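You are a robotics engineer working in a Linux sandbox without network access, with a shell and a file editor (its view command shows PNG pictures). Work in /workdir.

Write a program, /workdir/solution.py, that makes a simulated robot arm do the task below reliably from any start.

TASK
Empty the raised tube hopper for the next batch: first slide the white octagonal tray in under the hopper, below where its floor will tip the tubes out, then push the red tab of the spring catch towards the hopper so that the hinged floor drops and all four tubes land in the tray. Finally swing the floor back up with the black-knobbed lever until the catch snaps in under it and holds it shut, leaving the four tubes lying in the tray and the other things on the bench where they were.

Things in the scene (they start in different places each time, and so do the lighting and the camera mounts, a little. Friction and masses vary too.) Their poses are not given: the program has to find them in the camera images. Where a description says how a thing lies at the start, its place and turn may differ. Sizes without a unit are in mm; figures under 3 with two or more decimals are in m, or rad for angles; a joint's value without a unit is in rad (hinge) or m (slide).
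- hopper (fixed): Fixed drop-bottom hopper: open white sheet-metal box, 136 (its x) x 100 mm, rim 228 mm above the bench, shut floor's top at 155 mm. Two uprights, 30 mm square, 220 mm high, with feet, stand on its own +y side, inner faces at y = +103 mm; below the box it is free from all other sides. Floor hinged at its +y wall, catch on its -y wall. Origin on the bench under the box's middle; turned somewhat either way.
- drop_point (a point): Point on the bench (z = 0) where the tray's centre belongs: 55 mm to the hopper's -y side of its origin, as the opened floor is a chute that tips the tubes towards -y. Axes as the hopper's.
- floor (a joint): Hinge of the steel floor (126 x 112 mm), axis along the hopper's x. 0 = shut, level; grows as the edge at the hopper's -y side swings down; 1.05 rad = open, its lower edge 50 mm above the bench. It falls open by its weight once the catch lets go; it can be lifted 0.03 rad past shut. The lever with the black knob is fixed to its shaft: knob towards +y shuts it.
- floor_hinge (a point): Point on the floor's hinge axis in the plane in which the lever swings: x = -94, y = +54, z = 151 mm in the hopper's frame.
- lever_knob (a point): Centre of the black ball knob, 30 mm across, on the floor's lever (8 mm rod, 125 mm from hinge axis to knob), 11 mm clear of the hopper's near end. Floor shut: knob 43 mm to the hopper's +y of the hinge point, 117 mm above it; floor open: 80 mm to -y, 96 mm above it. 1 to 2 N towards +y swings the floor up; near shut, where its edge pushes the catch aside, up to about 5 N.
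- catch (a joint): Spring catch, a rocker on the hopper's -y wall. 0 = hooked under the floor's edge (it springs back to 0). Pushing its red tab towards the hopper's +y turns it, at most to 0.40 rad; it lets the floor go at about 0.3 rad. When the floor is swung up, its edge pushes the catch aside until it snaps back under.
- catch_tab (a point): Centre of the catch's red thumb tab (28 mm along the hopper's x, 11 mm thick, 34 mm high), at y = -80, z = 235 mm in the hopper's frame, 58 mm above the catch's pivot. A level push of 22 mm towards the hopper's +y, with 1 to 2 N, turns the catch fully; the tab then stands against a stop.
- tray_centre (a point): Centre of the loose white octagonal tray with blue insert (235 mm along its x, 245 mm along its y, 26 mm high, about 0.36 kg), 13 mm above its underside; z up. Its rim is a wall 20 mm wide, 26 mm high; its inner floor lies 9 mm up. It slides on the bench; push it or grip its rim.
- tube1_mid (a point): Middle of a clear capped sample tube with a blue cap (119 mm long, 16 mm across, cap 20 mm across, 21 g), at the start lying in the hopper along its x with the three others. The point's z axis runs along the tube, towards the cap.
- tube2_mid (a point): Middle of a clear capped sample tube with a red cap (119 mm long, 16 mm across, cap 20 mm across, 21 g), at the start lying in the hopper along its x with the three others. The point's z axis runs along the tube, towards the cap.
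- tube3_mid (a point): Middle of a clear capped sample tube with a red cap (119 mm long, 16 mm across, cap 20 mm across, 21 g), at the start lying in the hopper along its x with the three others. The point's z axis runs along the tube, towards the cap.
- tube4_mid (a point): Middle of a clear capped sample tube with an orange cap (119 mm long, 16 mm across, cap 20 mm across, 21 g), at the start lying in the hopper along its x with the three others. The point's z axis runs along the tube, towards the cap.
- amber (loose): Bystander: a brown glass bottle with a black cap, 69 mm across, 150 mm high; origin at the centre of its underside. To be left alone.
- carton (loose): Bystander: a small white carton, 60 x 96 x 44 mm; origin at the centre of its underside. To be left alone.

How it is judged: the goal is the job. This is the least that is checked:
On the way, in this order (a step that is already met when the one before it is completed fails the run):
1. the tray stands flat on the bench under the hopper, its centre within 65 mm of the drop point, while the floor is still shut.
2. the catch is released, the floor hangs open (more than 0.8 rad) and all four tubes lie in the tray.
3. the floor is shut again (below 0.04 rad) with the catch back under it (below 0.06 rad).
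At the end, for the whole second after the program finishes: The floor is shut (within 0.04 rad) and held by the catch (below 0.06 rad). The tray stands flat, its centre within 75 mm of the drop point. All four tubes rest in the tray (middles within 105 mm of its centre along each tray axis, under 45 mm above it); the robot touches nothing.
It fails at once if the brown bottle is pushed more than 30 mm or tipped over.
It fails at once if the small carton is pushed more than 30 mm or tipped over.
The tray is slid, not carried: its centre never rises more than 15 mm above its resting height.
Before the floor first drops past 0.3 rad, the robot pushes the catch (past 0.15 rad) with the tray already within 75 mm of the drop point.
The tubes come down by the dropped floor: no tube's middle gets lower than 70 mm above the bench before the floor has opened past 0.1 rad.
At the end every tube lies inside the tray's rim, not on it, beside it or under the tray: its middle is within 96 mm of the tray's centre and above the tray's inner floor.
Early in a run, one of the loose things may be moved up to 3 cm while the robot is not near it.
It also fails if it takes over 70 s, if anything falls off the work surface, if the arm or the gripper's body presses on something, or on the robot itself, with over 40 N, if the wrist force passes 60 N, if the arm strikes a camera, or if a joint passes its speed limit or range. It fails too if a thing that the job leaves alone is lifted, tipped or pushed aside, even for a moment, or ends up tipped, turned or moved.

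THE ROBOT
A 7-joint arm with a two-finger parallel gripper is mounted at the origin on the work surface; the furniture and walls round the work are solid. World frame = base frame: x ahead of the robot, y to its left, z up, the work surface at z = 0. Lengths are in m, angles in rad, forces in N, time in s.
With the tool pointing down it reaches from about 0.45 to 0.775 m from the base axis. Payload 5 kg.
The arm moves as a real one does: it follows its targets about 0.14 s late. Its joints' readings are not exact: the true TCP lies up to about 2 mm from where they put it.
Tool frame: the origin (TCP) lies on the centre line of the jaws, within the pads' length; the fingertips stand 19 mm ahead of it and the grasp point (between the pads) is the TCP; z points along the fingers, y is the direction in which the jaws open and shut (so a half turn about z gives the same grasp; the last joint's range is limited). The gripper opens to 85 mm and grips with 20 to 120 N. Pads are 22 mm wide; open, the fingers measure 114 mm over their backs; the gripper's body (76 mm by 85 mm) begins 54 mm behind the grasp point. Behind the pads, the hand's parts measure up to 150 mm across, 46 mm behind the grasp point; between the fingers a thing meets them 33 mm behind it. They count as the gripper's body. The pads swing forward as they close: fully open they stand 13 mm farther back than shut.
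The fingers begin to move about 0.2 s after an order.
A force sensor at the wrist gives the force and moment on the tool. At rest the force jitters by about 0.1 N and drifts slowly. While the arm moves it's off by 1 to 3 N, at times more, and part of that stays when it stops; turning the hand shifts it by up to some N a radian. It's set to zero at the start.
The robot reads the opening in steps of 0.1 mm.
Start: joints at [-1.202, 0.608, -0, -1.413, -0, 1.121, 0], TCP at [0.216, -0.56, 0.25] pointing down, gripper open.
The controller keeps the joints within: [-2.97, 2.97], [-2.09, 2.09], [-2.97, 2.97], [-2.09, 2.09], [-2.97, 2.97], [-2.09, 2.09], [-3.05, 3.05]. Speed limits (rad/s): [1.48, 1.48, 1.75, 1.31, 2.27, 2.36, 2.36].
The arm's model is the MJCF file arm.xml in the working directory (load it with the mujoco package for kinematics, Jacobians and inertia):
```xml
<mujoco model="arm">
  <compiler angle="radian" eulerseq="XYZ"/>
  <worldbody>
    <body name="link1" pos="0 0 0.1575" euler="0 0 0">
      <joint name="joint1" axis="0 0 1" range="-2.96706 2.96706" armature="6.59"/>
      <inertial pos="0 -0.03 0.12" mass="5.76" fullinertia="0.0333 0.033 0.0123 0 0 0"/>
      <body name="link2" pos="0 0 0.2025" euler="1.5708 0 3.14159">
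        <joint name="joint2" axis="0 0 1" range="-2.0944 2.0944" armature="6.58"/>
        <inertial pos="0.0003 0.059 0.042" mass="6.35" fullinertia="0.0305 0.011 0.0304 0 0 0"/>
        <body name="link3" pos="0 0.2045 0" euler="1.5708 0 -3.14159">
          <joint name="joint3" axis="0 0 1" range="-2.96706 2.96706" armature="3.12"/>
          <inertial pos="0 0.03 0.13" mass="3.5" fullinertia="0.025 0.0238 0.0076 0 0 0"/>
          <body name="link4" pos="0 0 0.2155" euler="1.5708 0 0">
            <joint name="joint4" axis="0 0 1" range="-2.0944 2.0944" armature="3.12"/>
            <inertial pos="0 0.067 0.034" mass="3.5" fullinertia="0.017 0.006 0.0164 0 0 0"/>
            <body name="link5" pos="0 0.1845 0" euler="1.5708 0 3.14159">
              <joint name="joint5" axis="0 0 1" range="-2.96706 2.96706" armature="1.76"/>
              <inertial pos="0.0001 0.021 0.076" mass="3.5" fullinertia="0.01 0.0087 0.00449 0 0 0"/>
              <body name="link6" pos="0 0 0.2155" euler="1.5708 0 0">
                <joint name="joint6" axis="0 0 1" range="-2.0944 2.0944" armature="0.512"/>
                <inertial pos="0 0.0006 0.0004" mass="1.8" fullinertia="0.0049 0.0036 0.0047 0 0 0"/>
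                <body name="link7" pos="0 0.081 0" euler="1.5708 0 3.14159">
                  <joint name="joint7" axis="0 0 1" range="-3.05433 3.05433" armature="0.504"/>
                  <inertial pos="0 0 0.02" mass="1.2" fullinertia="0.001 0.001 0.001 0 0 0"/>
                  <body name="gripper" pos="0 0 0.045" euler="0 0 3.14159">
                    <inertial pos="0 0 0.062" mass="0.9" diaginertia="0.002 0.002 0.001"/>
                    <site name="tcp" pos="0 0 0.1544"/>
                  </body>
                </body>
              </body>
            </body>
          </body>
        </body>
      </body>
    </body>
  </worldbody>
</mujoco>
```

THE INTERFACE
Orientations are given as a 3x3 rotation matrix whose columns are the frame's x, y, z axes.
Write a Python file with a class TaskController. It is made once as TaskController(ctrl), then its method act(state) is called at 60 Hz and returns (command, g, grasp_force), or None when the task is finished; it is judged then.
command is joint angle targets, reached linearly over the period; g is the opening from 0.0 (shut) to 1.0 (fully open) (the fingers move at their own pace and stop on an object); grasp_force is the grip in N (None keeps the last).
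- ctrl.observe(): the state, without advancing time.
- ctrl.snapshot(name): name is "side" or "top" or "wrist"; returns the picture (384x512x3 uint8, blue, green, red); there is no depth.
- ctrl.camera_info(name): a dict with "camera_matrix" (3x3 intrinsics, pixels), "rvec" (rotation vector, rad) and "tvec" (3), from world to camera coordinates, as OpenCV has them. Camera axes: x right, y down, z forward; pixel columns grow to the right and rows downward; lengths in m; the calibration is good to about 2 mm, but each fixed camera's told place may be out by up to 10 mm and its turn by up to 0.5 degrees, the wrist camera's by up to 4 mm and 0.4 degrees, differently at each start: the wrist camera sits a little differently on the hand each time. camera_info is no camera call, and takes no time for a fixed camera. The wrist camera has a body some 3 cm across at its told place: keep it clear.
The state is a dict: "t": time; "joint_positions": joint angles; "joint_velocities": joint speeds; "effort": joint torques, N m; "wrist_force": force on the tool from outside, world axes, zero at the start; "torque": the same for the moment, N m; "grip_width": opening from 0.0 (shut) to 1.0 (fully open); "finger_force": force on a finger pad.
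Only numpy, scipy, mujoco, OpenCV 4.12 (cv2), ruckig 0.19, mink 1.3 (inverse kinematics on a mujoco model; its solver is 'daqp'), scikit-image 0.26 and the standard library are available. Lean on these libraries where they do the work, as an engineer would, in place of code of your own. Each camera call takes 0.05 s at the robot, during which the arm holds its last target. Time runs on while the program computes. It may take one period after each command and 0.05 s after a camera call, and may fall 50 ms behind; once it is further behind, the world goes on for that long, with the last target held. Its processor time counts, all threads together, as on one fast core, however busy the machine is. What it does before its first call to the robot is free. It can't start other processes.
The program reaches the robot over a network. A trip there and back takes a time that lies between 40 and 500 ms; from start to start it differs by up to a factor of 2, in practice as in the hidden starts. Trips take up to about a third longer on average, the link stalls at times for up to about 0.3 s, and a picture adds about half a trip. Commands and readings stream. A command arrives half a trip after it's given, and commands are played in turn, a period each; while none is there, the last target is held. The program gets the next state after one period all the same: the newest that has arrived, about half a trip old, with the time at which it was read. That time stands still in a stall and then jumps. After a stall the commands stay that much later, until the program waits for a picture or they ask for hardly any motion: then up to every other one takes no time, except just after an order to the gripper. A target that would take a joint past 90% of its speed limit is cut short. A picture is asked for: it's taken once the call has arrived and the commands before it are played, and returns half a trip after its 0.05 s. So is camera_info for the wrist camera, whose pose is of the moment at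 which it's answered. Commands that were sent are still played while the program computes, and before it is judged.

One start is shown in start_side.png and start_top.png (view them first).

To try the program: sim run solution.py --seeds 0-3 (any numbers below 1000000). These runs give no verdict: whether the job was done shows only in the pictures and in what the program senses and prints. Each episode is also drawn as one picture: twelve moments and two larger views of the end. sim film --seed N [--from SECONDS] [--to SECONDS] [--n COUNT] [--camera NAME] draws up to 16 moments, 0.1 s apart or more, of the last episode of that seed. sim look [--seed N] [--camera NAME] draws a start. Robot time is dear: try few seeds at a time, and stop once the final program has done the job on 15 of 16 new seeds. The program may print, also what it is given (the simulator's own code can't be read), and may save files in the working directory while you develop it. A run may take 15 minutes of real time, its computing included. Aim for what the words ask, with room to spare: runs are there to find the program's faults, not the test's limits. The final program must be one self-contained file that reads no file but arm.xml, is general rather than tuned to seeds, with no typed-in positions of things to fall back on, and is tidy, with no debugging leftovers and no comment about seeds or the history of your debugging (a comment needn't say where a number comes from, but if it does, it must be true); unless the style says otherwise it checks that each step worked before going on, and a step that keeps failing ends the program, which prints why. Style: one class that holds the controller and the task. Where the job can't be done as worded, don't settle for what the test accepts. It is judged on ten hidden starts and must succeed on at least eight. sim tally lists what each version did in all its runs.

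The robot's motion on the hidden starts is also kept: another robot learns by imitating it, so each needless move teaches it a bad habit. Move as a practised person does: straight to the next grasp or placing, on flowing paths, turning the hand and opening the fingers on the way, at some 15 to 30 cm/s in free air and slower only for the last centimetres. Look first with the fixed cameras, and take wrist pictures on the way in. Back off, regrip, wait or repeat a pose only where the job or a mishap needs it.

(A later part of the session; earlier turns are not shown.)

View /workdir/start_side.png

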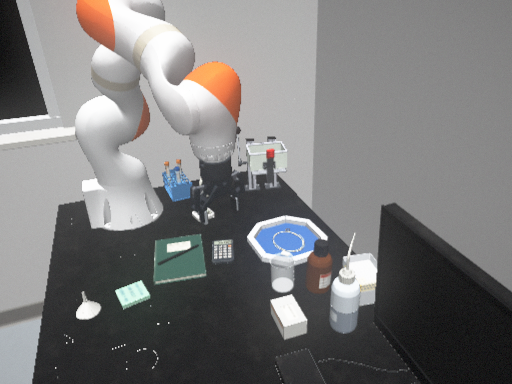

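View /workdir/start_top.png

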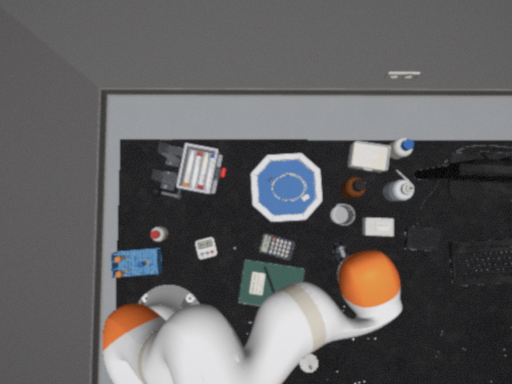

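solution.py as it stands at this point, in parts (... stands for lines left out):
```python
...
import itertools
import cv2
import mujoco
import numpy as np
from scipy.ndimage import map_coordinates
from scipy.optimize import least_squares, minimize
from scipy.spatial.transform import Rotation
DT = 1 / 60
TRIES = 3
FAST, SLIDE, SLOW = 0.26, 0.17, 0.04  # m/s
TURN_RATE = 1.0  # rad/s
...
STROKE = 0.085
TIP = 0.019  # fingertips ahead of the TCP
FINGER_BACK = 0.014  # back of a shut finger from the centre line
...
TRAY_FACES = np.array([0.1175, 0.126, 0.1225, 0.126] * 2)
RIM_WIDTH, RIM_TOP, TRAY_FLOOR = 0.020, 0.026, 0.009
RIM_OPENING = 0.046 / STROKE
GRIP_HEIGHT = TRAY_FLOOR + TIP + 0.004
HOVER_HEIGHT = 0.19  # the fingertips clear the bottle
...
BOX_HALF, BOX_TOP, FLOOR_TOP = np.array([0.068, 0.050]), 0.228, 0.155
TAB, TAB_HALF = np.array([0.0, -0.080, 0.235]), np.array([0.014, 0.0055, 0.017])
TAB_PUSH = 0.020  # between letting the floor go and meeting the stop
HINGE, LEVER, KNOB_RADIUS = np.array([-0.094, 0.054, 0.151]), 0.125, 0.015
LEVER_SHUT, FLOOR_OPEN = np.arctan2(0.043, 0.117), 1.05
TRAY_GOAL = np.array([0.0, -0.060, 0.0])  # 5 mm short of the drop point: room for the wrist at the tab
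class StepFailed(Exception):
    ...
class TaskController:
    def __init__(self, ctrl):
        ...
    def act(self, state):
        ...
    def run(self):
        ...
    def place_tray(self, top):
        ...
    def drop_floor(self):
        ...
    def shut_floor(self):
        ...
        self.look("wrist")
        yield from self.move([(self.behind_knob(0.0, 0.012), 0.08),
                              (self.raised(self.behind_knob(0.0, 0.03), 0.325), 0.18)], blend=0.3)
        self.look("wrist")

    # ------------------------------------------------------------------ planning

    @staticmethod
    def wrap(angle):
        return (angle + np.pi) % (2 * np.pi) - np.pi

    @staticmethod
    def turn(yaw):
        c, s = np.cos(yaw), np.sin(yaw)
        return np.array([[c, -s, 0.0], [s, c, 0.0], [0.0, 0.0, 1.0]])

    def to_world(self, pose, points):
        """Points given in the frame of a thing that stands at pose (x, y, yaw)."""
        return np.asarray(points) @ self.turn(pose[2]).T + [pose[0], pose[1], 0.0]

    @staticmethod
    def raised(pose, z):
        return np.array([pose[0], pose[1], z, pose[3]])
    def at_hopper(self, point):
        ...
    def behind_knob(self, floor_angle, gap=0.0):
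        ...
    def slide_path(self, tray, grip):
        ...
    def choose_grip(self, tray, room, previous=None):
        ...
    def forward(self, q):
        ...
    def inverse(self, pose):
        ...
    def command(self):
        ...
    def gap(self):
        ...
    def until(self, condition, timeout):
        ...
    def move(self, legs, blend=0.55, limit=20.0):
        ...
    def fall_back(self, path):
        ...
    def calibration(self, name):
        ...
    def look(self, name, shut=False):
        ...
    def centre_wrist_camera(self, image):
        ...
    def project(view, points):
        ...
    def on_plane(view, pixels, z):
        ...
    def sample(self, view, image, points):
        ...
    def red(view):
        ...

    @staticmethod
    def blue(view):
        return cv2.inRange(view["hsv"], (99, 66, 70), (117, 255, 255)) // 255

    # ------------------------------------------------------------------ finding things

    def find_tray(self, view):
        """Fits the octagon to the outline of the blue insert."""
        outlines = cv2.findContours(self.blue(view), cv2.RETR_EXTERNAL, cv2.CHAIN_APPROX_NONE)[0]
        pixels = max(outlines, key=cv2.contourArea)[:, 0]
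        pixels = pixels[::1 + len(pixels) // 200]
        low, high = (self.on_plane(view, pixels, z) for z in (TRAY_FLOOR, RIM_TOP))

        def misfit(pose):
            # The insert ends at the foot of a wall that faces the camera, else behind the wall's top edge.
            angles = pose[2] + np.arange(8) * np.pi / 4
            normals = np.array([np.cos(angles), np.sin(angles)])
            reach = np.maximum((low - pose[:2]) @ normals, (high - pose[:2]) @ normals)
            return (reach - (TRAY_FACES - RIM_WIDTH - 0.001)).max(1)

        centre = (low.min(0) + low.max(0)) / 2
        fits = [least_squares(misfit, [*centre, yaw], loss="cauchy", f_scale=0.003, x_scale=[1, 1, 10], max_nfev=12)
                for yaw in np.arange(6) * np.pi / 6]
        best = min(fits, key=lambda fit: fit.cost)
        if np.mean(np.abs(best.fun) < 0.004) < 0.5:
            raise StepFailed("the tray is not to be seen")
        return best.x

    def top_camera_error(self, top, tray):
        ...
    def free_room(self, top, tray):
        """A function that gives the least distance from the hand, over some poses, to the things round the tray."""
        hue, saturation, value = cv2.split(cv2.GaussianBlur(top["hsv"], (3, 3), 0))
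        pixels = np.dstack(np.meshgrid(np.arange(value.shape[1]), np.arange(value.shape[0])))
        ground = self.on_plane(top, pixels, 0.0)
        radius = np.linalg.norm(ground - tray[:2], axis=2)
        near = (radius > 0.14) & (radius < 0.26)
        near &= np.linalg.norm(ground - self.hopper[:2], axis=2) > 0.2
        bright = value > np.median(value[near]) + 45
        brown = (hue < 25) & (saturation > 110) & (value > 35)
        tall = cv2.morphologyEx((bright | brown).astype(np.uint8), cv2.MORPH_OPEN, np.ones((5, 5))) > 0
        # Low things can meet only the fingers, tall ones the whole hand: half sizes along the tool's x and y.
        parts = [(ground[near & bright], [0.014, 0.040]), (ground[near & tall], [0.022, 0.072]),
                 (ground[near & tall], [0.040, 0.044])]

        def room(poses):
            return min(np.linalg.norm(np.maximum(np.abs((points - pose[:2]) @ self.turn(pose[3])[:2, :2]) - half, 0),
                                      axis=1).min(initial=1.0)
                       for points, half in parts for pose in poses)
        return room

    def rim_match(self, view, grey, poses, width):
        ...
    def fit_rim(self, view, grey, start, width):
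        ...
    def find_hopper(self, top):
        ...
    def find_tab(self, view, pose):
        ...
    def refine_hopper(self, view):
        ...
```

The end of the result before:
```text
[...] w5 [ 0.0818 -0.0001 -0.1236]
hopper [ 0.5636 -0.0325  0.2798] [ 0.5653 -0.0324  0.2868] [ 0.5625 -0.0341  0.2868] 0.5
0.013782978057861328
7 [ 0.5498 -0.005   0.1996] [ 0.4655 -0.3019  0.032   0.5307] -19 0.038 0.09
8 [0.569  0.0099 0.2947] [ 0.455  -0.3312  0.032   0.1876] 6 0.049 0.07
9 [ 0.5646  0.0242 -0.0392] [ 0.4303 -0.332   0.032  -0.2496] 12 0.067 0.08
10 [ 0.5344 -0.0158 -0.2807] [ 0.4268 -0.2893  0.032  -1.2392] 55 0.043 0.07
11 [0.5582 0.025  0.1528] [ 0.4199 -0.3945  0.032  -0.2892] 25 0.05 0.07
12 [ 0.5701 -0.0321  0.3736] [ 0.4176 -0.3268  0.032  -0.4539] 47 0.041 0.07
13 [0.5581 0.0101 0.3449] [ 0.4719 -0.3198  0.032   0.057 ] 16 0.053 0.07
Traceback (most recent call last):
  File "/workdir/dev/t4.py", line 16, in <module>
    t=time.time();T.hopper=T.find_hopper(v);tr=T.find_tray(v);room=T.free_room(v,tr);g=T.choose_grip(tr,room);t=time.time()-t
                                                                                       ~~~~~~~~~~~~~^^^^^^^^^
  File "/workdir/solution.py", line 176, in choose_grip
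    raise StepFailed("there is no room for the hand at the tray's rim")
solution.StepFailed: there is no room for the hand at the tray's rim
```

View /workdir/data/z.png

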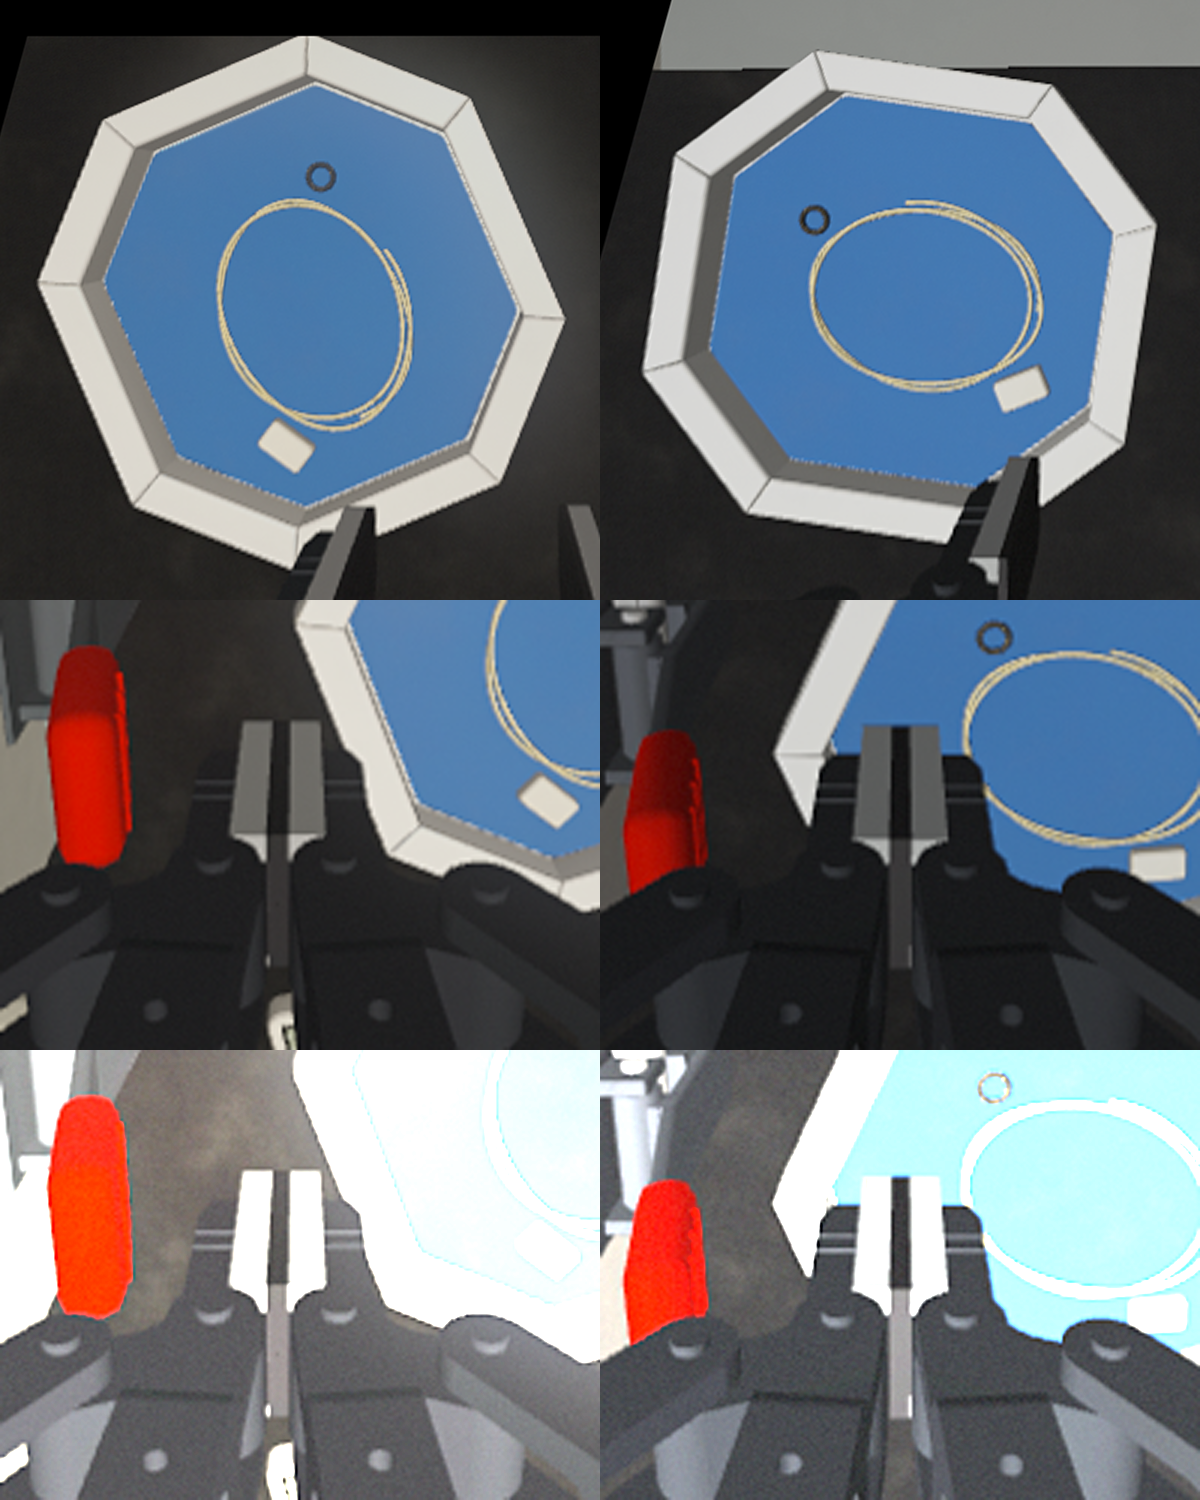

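```bash
cd /workdir; python - <<'E'
s=open('solution.py').read()
a=s.index('        hue, saturation, value = cv2.split(cv2.GaussianBlur(top["hsv"]');b=s.index('        bright = value >')
s=s[:a]+'''        hue, saturation, value = cv2.split(cv2.cvtColor(cv2.GaussianBlur(top["bgr"], (3, 3), 0), cv2.COLOR_BGR2HSV))
        ground = self.on_plane(top, np.dstack(np.indices(value.shape)[::-1]), 0.01)
        near = np.linalg.norm(ground - tray[:2], axis=2) < 0.26
        near[near] = self.beyond_rim(tray, ground[near]) > 0.015
        near[near] = np.linalg.norm(ground[near] - self.hopper[:2], axis=1) > 0.21
'''+s[b:]
s=s.replace('''    def find_tray(self, view):''','''    @staticmethod
    def beyond_rim(tray, points):
        """How far points (x, y) lie outside the tray's outer faces."""
        angles = tray[2] + np.arange(8) * np.pi / 4
        return ((points - tray[:2]) @ [np.cos(angles), np.sin(angles)] - TRAY_FACES).max(-1)

    def find_tray(self, view):''')
a=s.index('            angles = pose[2] + np.arange(8)');b=s.index('        centre = (low.min')
s=s[:a]+'''            return np.maximum(self.beyond_rim(pose, low), self.beyond_rim(pose, high)) + RIM_WIDTH + 0.001

'''+s[b:]
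open('solution.py','w').write(s)
E
python dev/t4.py | tail -52
```

View /workdir/data/z.png

```text
[ 0.4786 -0.2274  1.976 ] [ 0.4792 -0.2275  1.9755] [ 0.4484 -0.2077  1.9889]
topmatch [0.63 0.   0.05 0.   0.   0.18 0.76 0.74] [-0.008  0.008  0.   ]
0.01028299331665039
w3 [ 0.0818  0.0031 -0.1237]
hopper [0.5458 0.0208 0.0459] [0.5427 0.0199 0.0465] [0.5428 0.0166 0.0465] 0.4
0.013195514678955078
w4 [ 0.0818  0.0031 -0.1236]
hopper [0.5458 0.0208 0.0459] [0.5431 0.0178 0.0524] [0.5428 0.0166 0.0524] 0.57
0.012683868408203125
w5 [ 0.0818  0.0031 -0.1236]
hopper [0.5458 0.0208 0.0459] [0.5467 0.0191 0.0527] [0.5443 0.0181 0.0527] 0.47
0.013713359832763672
[ 0.5172 -0.256  -0.1451] [ 0.5177 -0.2558  3.001 ] [ 0.515  -0.2606  2.9938]
topmatch [0.6  0.75 0.74 0.18 0.   0.   0.11 0.  ] [0.01  0.004 0.   ]
0.007256031036376953
w3 [ 0.0818 -0.0002 -0.1236]
hopper [ 0.5636 -0.0325  0.2798] [ 0.5613 -0.0312  0.2653] [ 0.5699 -0.0334  0.2653] 0.35
0.016551971435546875
w4 [ 0.0818 -0.0001 -0.1236]
hopper [ 0.5636 -0.0325  0.2798] [ 0.5626 -0.0345  0.2771] [ 0.5626 -0.0353  0.2771] 0.47
0.013314485549926758
w5 [ 0.0818 -0.0001 -0.1236]
hopper [ 0.5636 -0.0325  0.2798] [ 0.5653 -0.0324  0.2868] [ 0.5625 -0.0341  0.2868] 0.5
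0.01366424560546875
7 [ 0.5498 -0.005   0.1996] [ 0.3819 -0.3215  0.032  -0.2547] 26 0.066 0.21
8 [0.569  0.0099 0.2947] [ 0.455  -0.3312  0.032   0.1876] 6 0.047 0.08
9 [ 0.5646  0.0242 -0.0392] [ 0.4303 -0.332   0.032  -0.2496] 12 0.066 0.11
10 [ 0.5344 -0.0158 -0.2807] [ 0.4776 -0.3586  0.032  -0.4538] 10 0.069 0.1
11 [0.5582 0.025  0.1528] [ 0.4199 -0.3945  0.032  -0.2892] 25 0.049 0.1
12 [ 0.5701 -0.0321  0.3736] [ 0.4176 -0.3268  0.032  -0.4539] 47 0.041 0.08
13 [0.5581 0.0101 0.3449] [ 0.4719 -0.3198  0.032   0.057 ] 16 0.051 0.07
14 [ 0.5046 -0.1206 -0.2617] [ 0.3609 -0.4601  0.032  -0.9874] 42 0.056 0.07
15 [ 0.543   0.0263 -0.1373] [ 0.4454 -0.3315  0.032  -0.2676] 7 0.108 0.07
16 [ 0.5028  0.0118 -0.3637] [ 0.4876 -0.3937  0.032  -0.071 ] -17 0.111 0.07
17 [ 0.5212 -0.0061  0.0813] [ 0.4329 -0.3434  0.032   0.1601] -5 0.091 0.07
18 [ 0.5728 -0.0153  0.0463] [ 0.506  -0.3236  0.032  -0.0431] 5 0.056 0.07
19 [ 0.5423 -0.0543  0.1118] [ 0.4383 -0.367   0.032  -0.1359] 14 0.099 0.07
20 [ 0.5446 -0.0102  0.0307] [ 0.4769 -0.379   0.032   0.089 ] -3 0.101 0.07
Traceback (most recent call last):
  File "/workdir/dev/t4.py", line 16, in <module>
    t=time.time();T.hopper=T.find_hopper(v);tr=T.find_tray(v);room=T.free_room(v,tr);g=T.choose_grip(tr,room);t=time.time()-t
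                                               ~~~~~~~~~~~^^^
  File "/workdir/solution.py", line 329, in find_tray
    raise StepFailed("the tray is not to be seen")
solution.StepFailed: the tray is not to be seen
```

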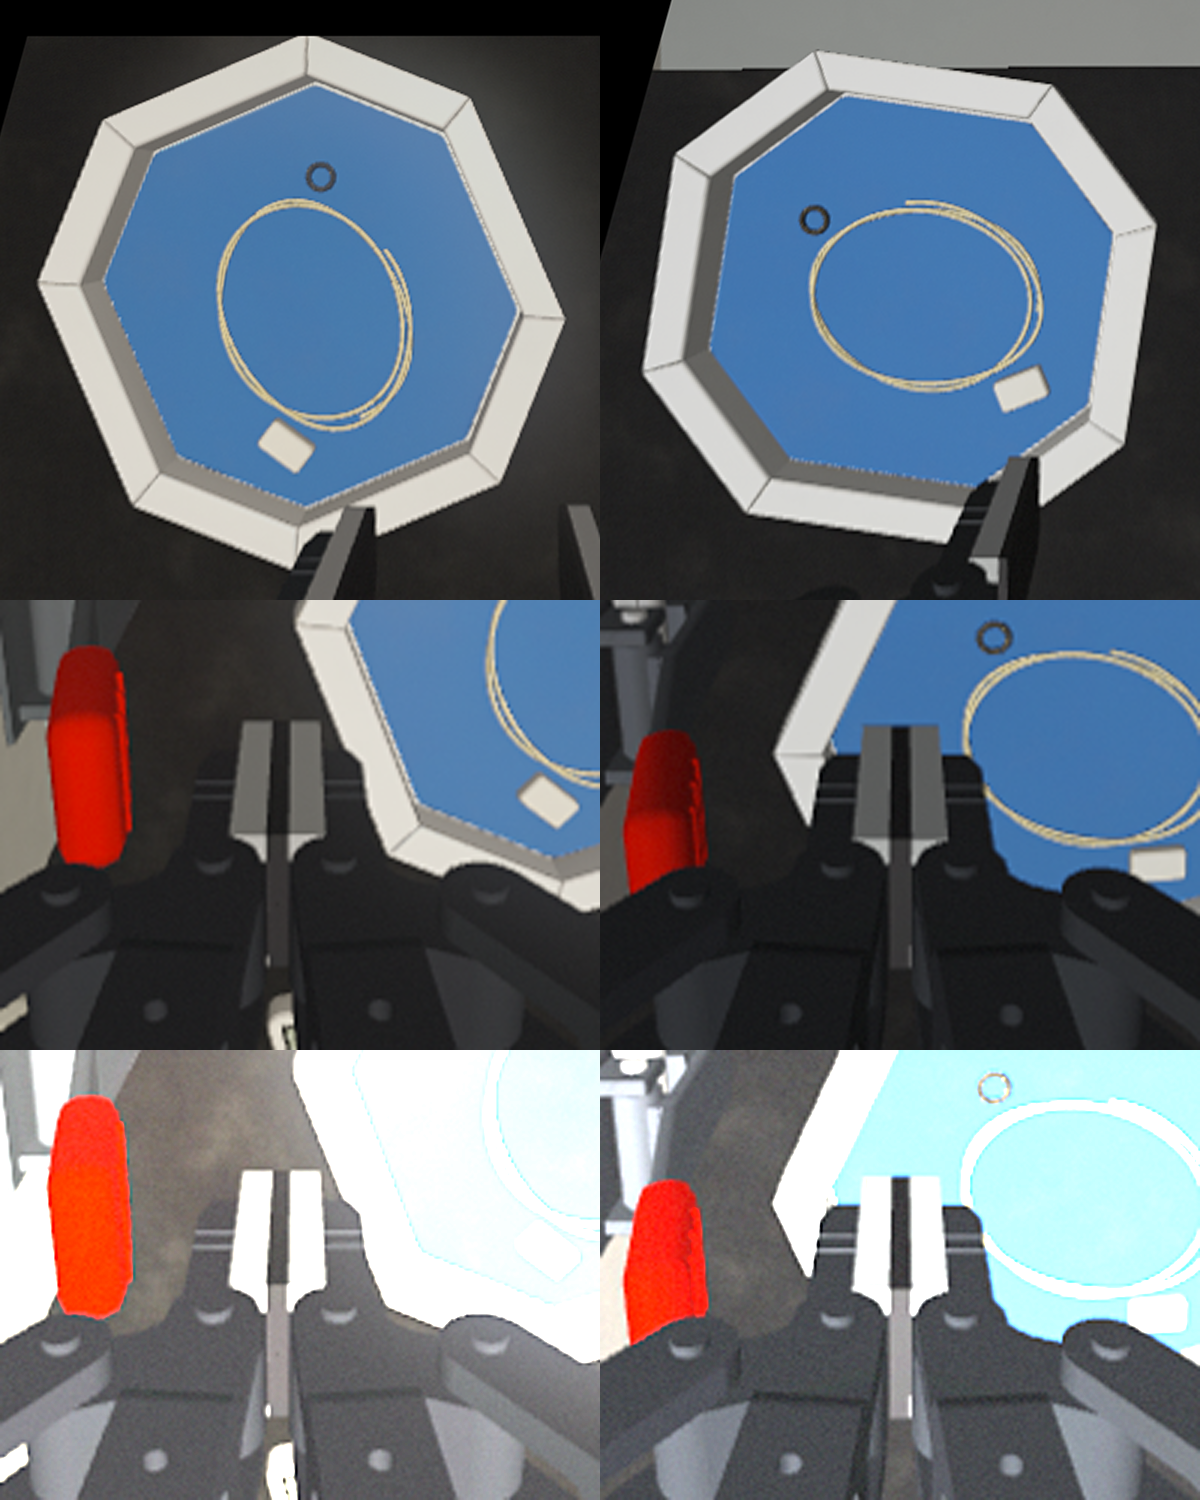

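```bash
cd /workdir; python - <<'E'
s=open('solution.py').read()
s=s.replace('''        if np.mean(np.abs(best.fun) < 0.004) < 0.5:''','''        pixel = view["pos"][2] / view["lens"][0, 0]
        if np.median(np.abs(best.fun)) > 0.004 + 2 * pixel:''')
open('solution.py','w').write(s)
E
python dev/t4.py | tail -38
```

```text
21 [ 0.5111 -0.0375 -0.1517] [ 0.4362 -0.359   0.032   0.1664] -18 0.099 0.07
22 [0.5549 0.0206 0.0198] [ 0.5024 -0.5242  0.032   0.2044] -11 0.039 0.08
23 [ 0.5292 -0.044  -0.1869] [ 0.4852 -0.3458  0.032   0.4376] -36 0.059 0.08
24 [ 0.5177  0.0063 -0.1022] [ 0.3482 -0.437   0.032  -0.916 ] 47 0.053 0.07
25 [ 0.5066 -0.0625 -0.2411] [ 0.4313 -0.5043  0.032  -0.2438] 0 0.029 0.08
26 [ 0.5616 -0.0575  0.0935] [ 0.359  -0.415   0.032  -1.1069] 69 0.027 0.08
27 [ 0.5895 -0.0645  0.1199] [ 0.3826 -0.4633  0.032  -0.9506] 61 0.051 0.07
28 [0.6058 0.0091 0.2523] [ 0.4211 -0.28    0.032  -0.4908] 43 0.066 0.07
29 [ 0.5256 -0.0063 -0.0273] [ 0.4119 -0.4282  0.032  -0.5369] 29 0.065 0.08
30 [ 0.5731 -0.0075 -0.0429] [ 0.4421 -0.3414  0.032  -0.2526] 12 0.093 0.07
31 [0.5746 0.0212 0.0931] [ 0.4629 -0.2838  0.032  -0.0192] 6 0.072 0.07
32 [ 0.5173 -0.1028  0.1292] [ 0.5166 -0.419   0.032   0.2931] -9 0.042 0.08
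33 [ 0.5658 -0.0721  0.1354] [ 0.4543 -0.4233  0.032  -0.1926] 19 0.068 0.08
34 [ 0.5436 -0.1242 -0.0154] [ 0.4199 -0.4337  0.032  -0.3787] 21 0.033 0.08
35 [ 0.585  -0.0197  0.2794] [ 0.3643 -0.4596  0.032  -0.8546] 65 0.033 0.08
36 [ 0.4914 -0.1411 -0.2795] [ 0.3248 -0.4991  0.032  -1.0356] 43 0.03 0.08
37 [ 0.522  -0.0508 -0.1808] [ 0.4685 -0.4286  0.032  -0.4881] 18 0.052 0.07
38 [ 0.5866 -0.0122  0.2329] [ 0.3721 -0.4264  0.032  -1.1519] 79 0.044 0.08
39 [ 0.513  -0.0225  0.0323] [ 0.4278 -0.3788  0.032  -0.1011] 8 0.104 0.08
40 [ 0.5502 -0.1262  0.0634] [ 0.3274 -0.4602  0.032  -1.0725] 65 0.03 0.08
41 [ 0.5825 -0.0099  0.2389] [ 0.4362 -0.3172  0.032  -0.187 ] 24 0.049 0.07
42 [0.5335 0.0117 0.0729] [ 0.5052 -0.3353  0.032   0.4502] -22 0.074 0.07
43 [ 0.4949 -0.0574 -0.5626] [ 0.3831 -0.4672  0.032  -0.6932] 7 0.053 0.08
44 [ 0.538  -0.0242 -0.0134] [ 0.4141 -0.3499  0.032  -0.1088] 5 0.047 0.08
45 [ 0.5251 -0.0044 -0.2695] [ 0.3936 -0.4653  0.032  -0.2439] -1 0.033 0.07
46 [ 0.5833 -0.0332  0.4106] [ 0.4347 -0.4641  0.032  -0.6498] 61 0.04 0.08
47 [0.5387 0.0046 0.0218] [ 0.467  -0.3295  0.032   0.0379] -1 0.093 0.08
48 [ 0.5032  0.0224 -0.0515] [ 0.3964 -0.3908  0.032  -0.4011] 20 0.085 0.08
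49 [ 0.592  -0.0266  0.1875] [ 0.4673 -0.5265  0.032  -0.0217] 12 0.03 0.09
50 [ 0.5536  0.0192 -0.0592] [ 0.4519 -0.3125  0.032  -0.1101] 3 0.105 0.07
51 [ 0.5382 -0.0219  0.1143] [ 0.4777 -0.3766  0.032   0.2454] -8 0.053 0.07
52 [ 0.5714 -0.0402  0.082 ] [ 0.4656 -0.3583  0.032   0.0282] 3 0.059 0.07
53 [ 0.5296  0.0035 -0.246 ] [ 0.4276 -0.3129  0.032  -0.2657] 1 0.089 0.08
54 [0.5721 0.023  0.3419] [ 0.5094 -0.4166  0.032   0.2599] 5 0.028 0.07
55 [0.5489 0.0319 0.055 ] [ 0.4809 -0.4056  0.032  -0.0345] 5 0.054 0.07
56 [ 0.5897 -0.0242  0.2928] [ 0.4996 -0.3504  0.032  -0.0893] 22 0.028 0.08
57 [0.5675 0.0115 0.3591] [ 0.4384 -0.2892  0.032  -0.0586] 24 0.053 0.08
58 [ 0.5508 -0.0089 -0.0171] [ 0.4029 -0.3044  0.032  -0.3927] 22 0.057 0.07
```

View /workdir/data/z.png

```bash
cd /workdir; cat > dev/hook.py <<'E'


import pickle
_Base = TaskController
class TaskController(_Base):
    def __init__(self, ctrl):
        self.log={'views':[],'tr':[]}
        super().__init__(ctrl)
    def look(self,name,*a,**k):
        v=super().look(name,*a,**k)
        self.log['views'].append(dict(v,name=name,t=self.state['t'],pose=self.pose.copy(),hopper=None if self.hopper is None else self.hopper.copy()))
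        return v
    def act(self,state):
        r=super().act(state)
        self.log['tr'].append((self.pose.copy(),state))
        if r is None:
            self.log['hopper']=self.hopper
            for n in ('side','top'): self.look(n)
            key=abs(int(self.log['views'][0]['pos'][0]*1e6))
            pickle.dump(self.log,open(f'/workdir/data/r_{key}.pkl','wb'));print('log',key)
        return r
E
cat > dev/show.py <<'E'
import sys;sys.path.insert(0,'.')
from solution import *
import pickle
np.set_printoptions(precision=1,suppress=True,linewidth=150)
T=TaskController.__new__(TaskController);T.model = mujoco.MjModel.from_xml_path("arm.xml");T.data = mujoco.MjData(T.model)
d=pickle.load(open(f'data/r_{sys.argv[1]}.pkl','rb'))
ims=[v['bgr'] for v in d['views'][1:]];ims+=[ims[0]*0]*(-len(ims)%3)
cv2.imwrite('data/z.png',np.vstack([np.hstack(ims[i:i+3]) for i in range(0,len(ims),3)]))
h=d['hopper'];R=T.turn(h[2]);o=np.r_[h[:2],0]
if len(sys.argv)>2:
  for x,s in d['tr'][::int(sys.argv[2])]:
    print(f"{s['t']:.2f}",(x[:3]-o)@R*1e3,(T.forward(s['joint_positions'])[0]-o)@R*1e3,s['wrist_force']@R,round(s['grip_width']*85,1),round(s['finger_force']))
E
cat solution.py dev/hook.py > dev/dbg.py; sim run dev/dbg.py --seeds 1
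```

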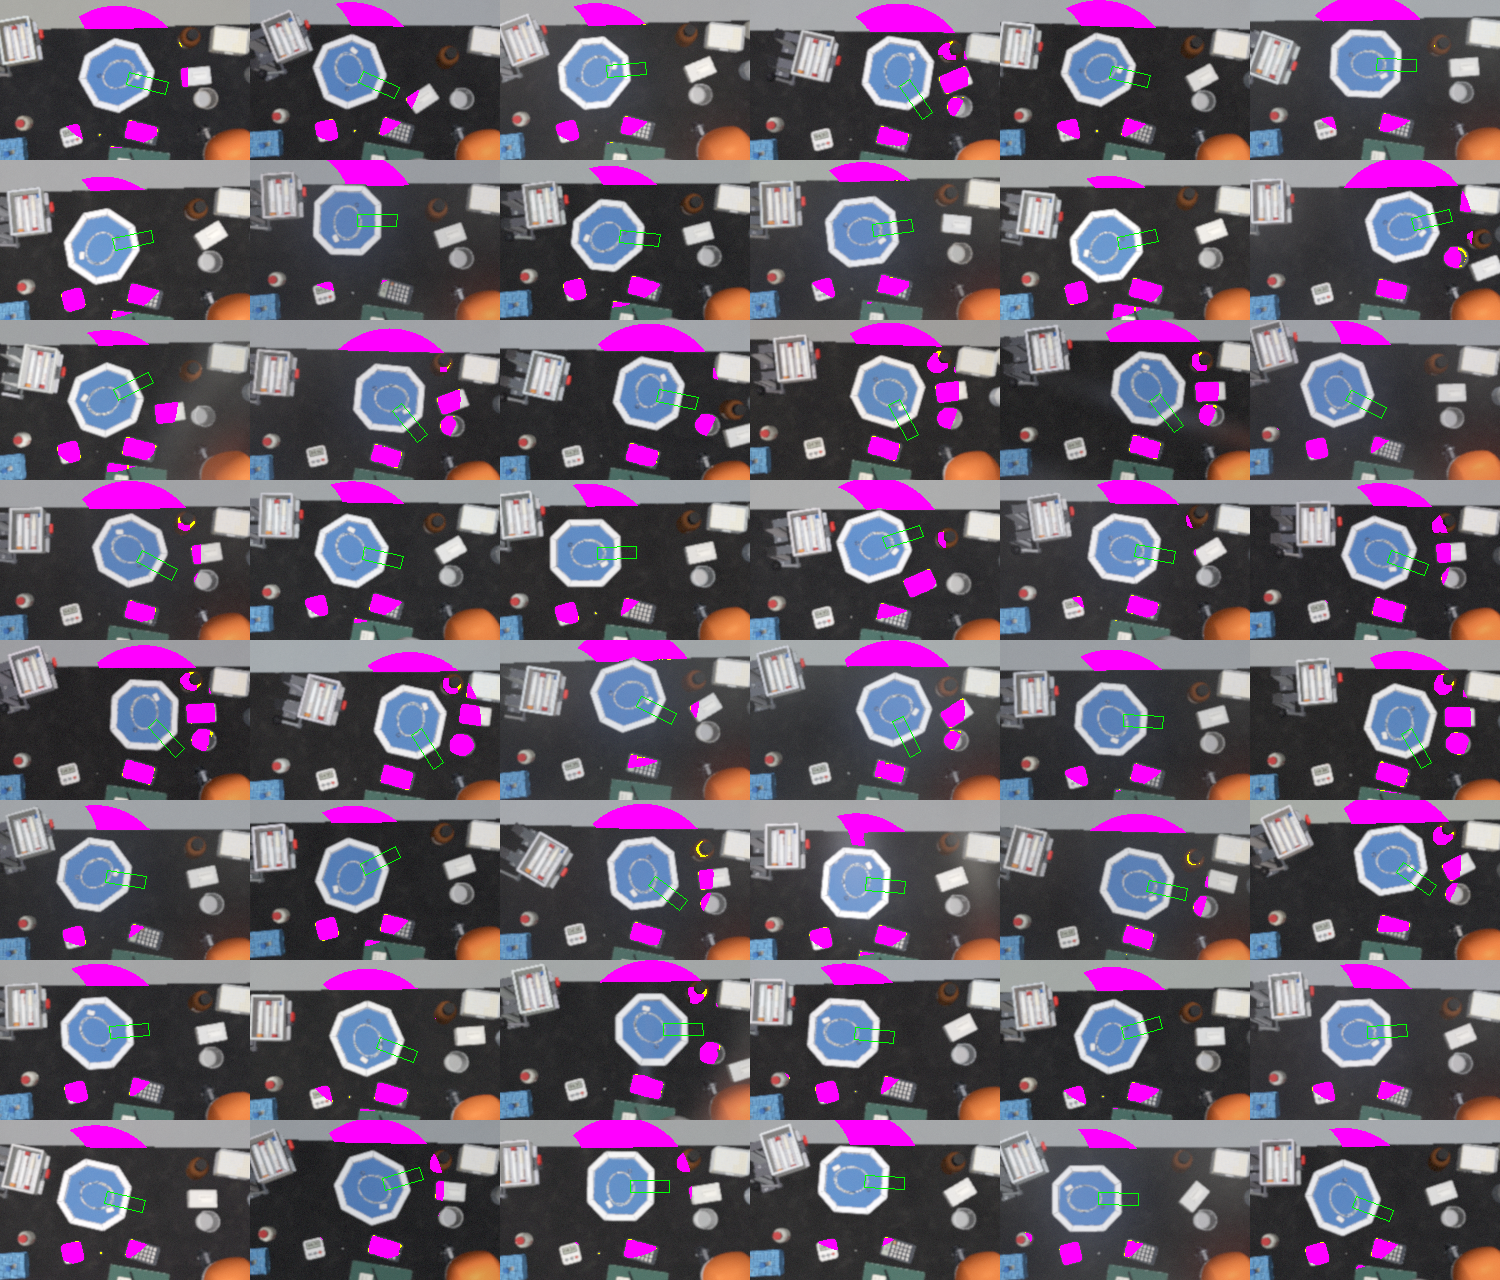

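```text
seed 1: stopped at 11.68 s: the force at the wrist passed 60 N (11.68 s, 0.14 s of it while the program computed)
  peaks (forces smoothed over 0.04 s; joint_speed as a share of its limit): {'wrist_N': 64.05, 'joint_speed': 0.38}
  printed:
    topmatch [0.74 0.03 0.   0.   0.23 0.73 0.73 0.73] [ 0.012 -0.004  0.   ]
    gap 0.021633196721311476 False
    gap 0.018915983606557378 False
    hopper [0.5258 0.0327 0.0457] [0.5422 0.0234 0.0543] [0.5411 0.0198 0.0543] 0.52
seed 1 drawn, picture: /workdir/pics/film_7_1.png
1 run
```

View /workdir/pics/film_7_1.png

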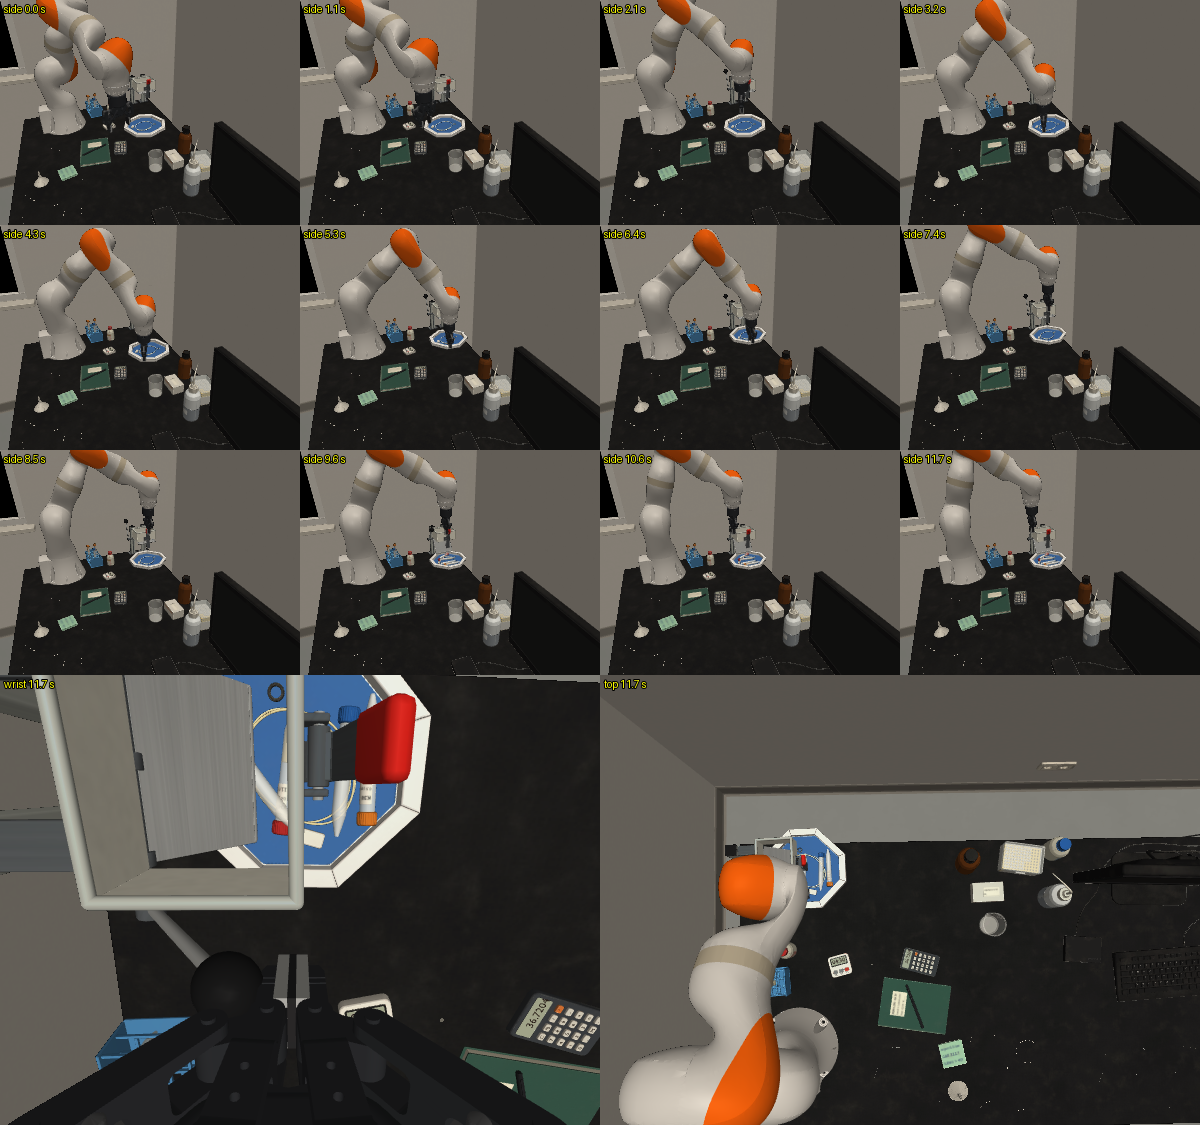

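```bash
cd /workdir; sim film --seed 1 --from 1.2 --to 3.4 --n 12 --camera wrist
```

```text
picture: /workdir/pics/part_0_1.png
```

View /workdir/pics/part_0_1.png

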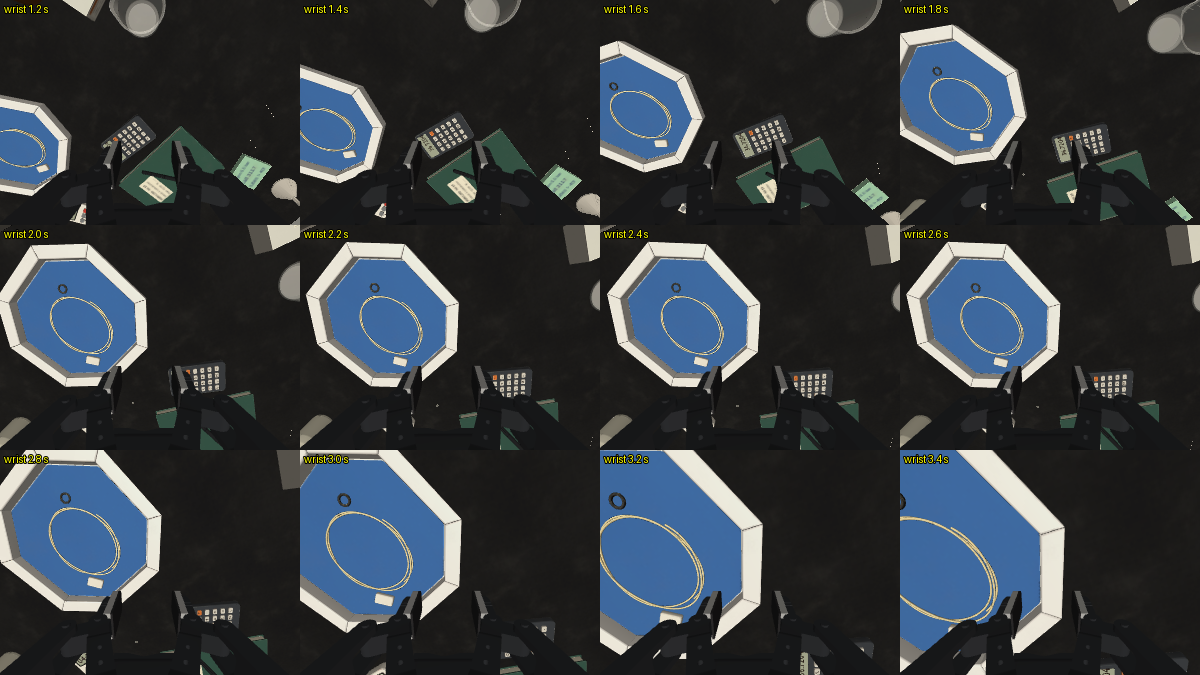

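```bash
cd /workdir; sim film --seed 1 --from 0 --to 4.5 --n 16 --camera top; python -c "
import cv2;print(cv2.imread('pics/part_1_1.png').shape)"; ls pics | grep part
```

```text
picture: /workdir/pics/part_1_1.png
(900, 1200, 3)
part_0_1.png
part_1_1.png
```

View /workdir/pics/part_1_1.png

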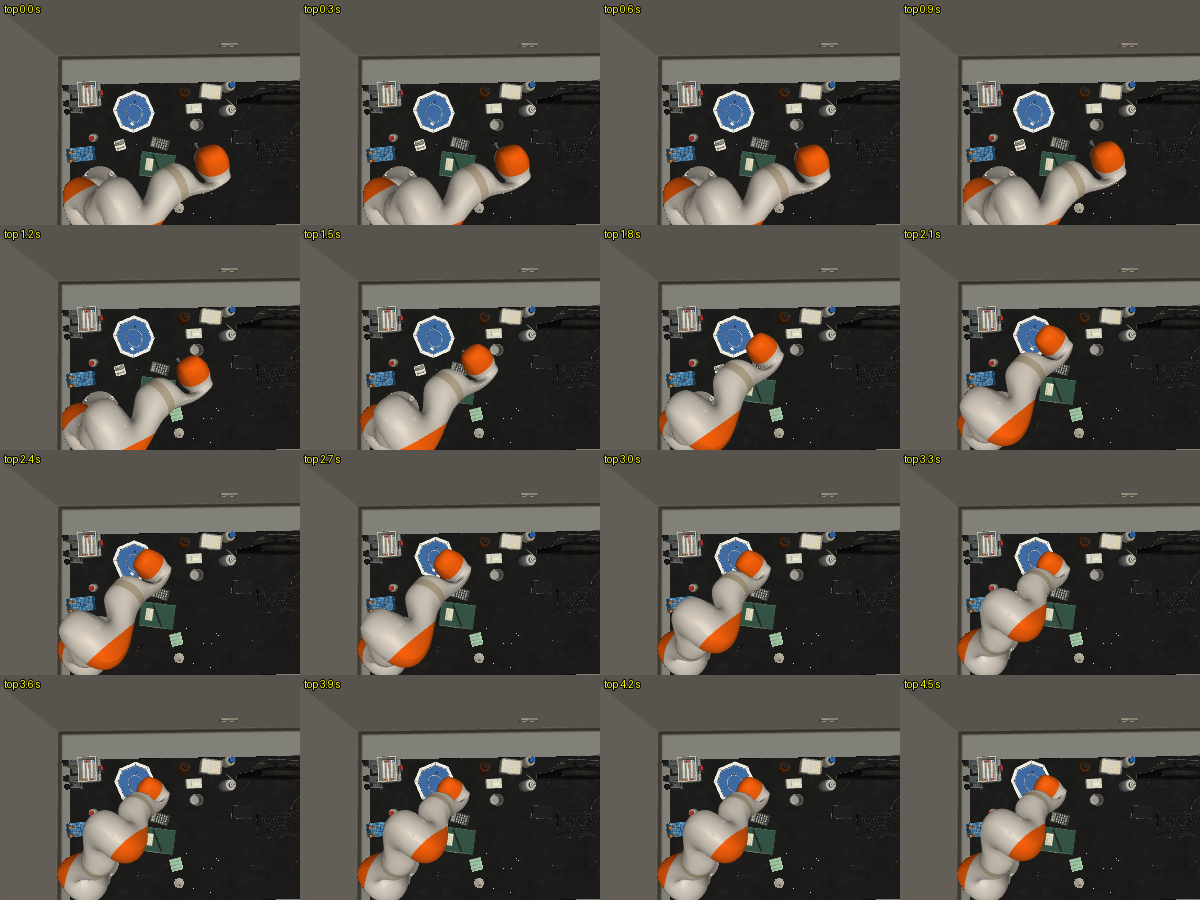

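```bash
cd /workdir; sim film --seed 1 --from 2.2 --to 3.3 --n 12 --camera top; python -c "
import cv2,numpy as np
im=cv2.imread('pics/part_2_1.png')
for k in range(12):
    t=im[k//4*225:k//4*225+225,k%4*300:k%4*300+300][80:135,108:160];m=cv2.inRange(cv2.cvtColor(t,cv2.COLOR_BGR2HSV),(99,66,70),(117,255,255));y,x=np.nonzero(m);print(round(2.2+k*.1,1),y.min(),x.min())"
```

```text
picture: /workdir/pics/part_2_1.png
2.2 15 9
2.3 15 9
2.4 15 9
2.5 15 9
2.6 15 9
2.7 11 10
2.8 11 10
2.9 11 10
3.0 11 10
3.1 11 10
3.2 11 10
3.3 11 10
```

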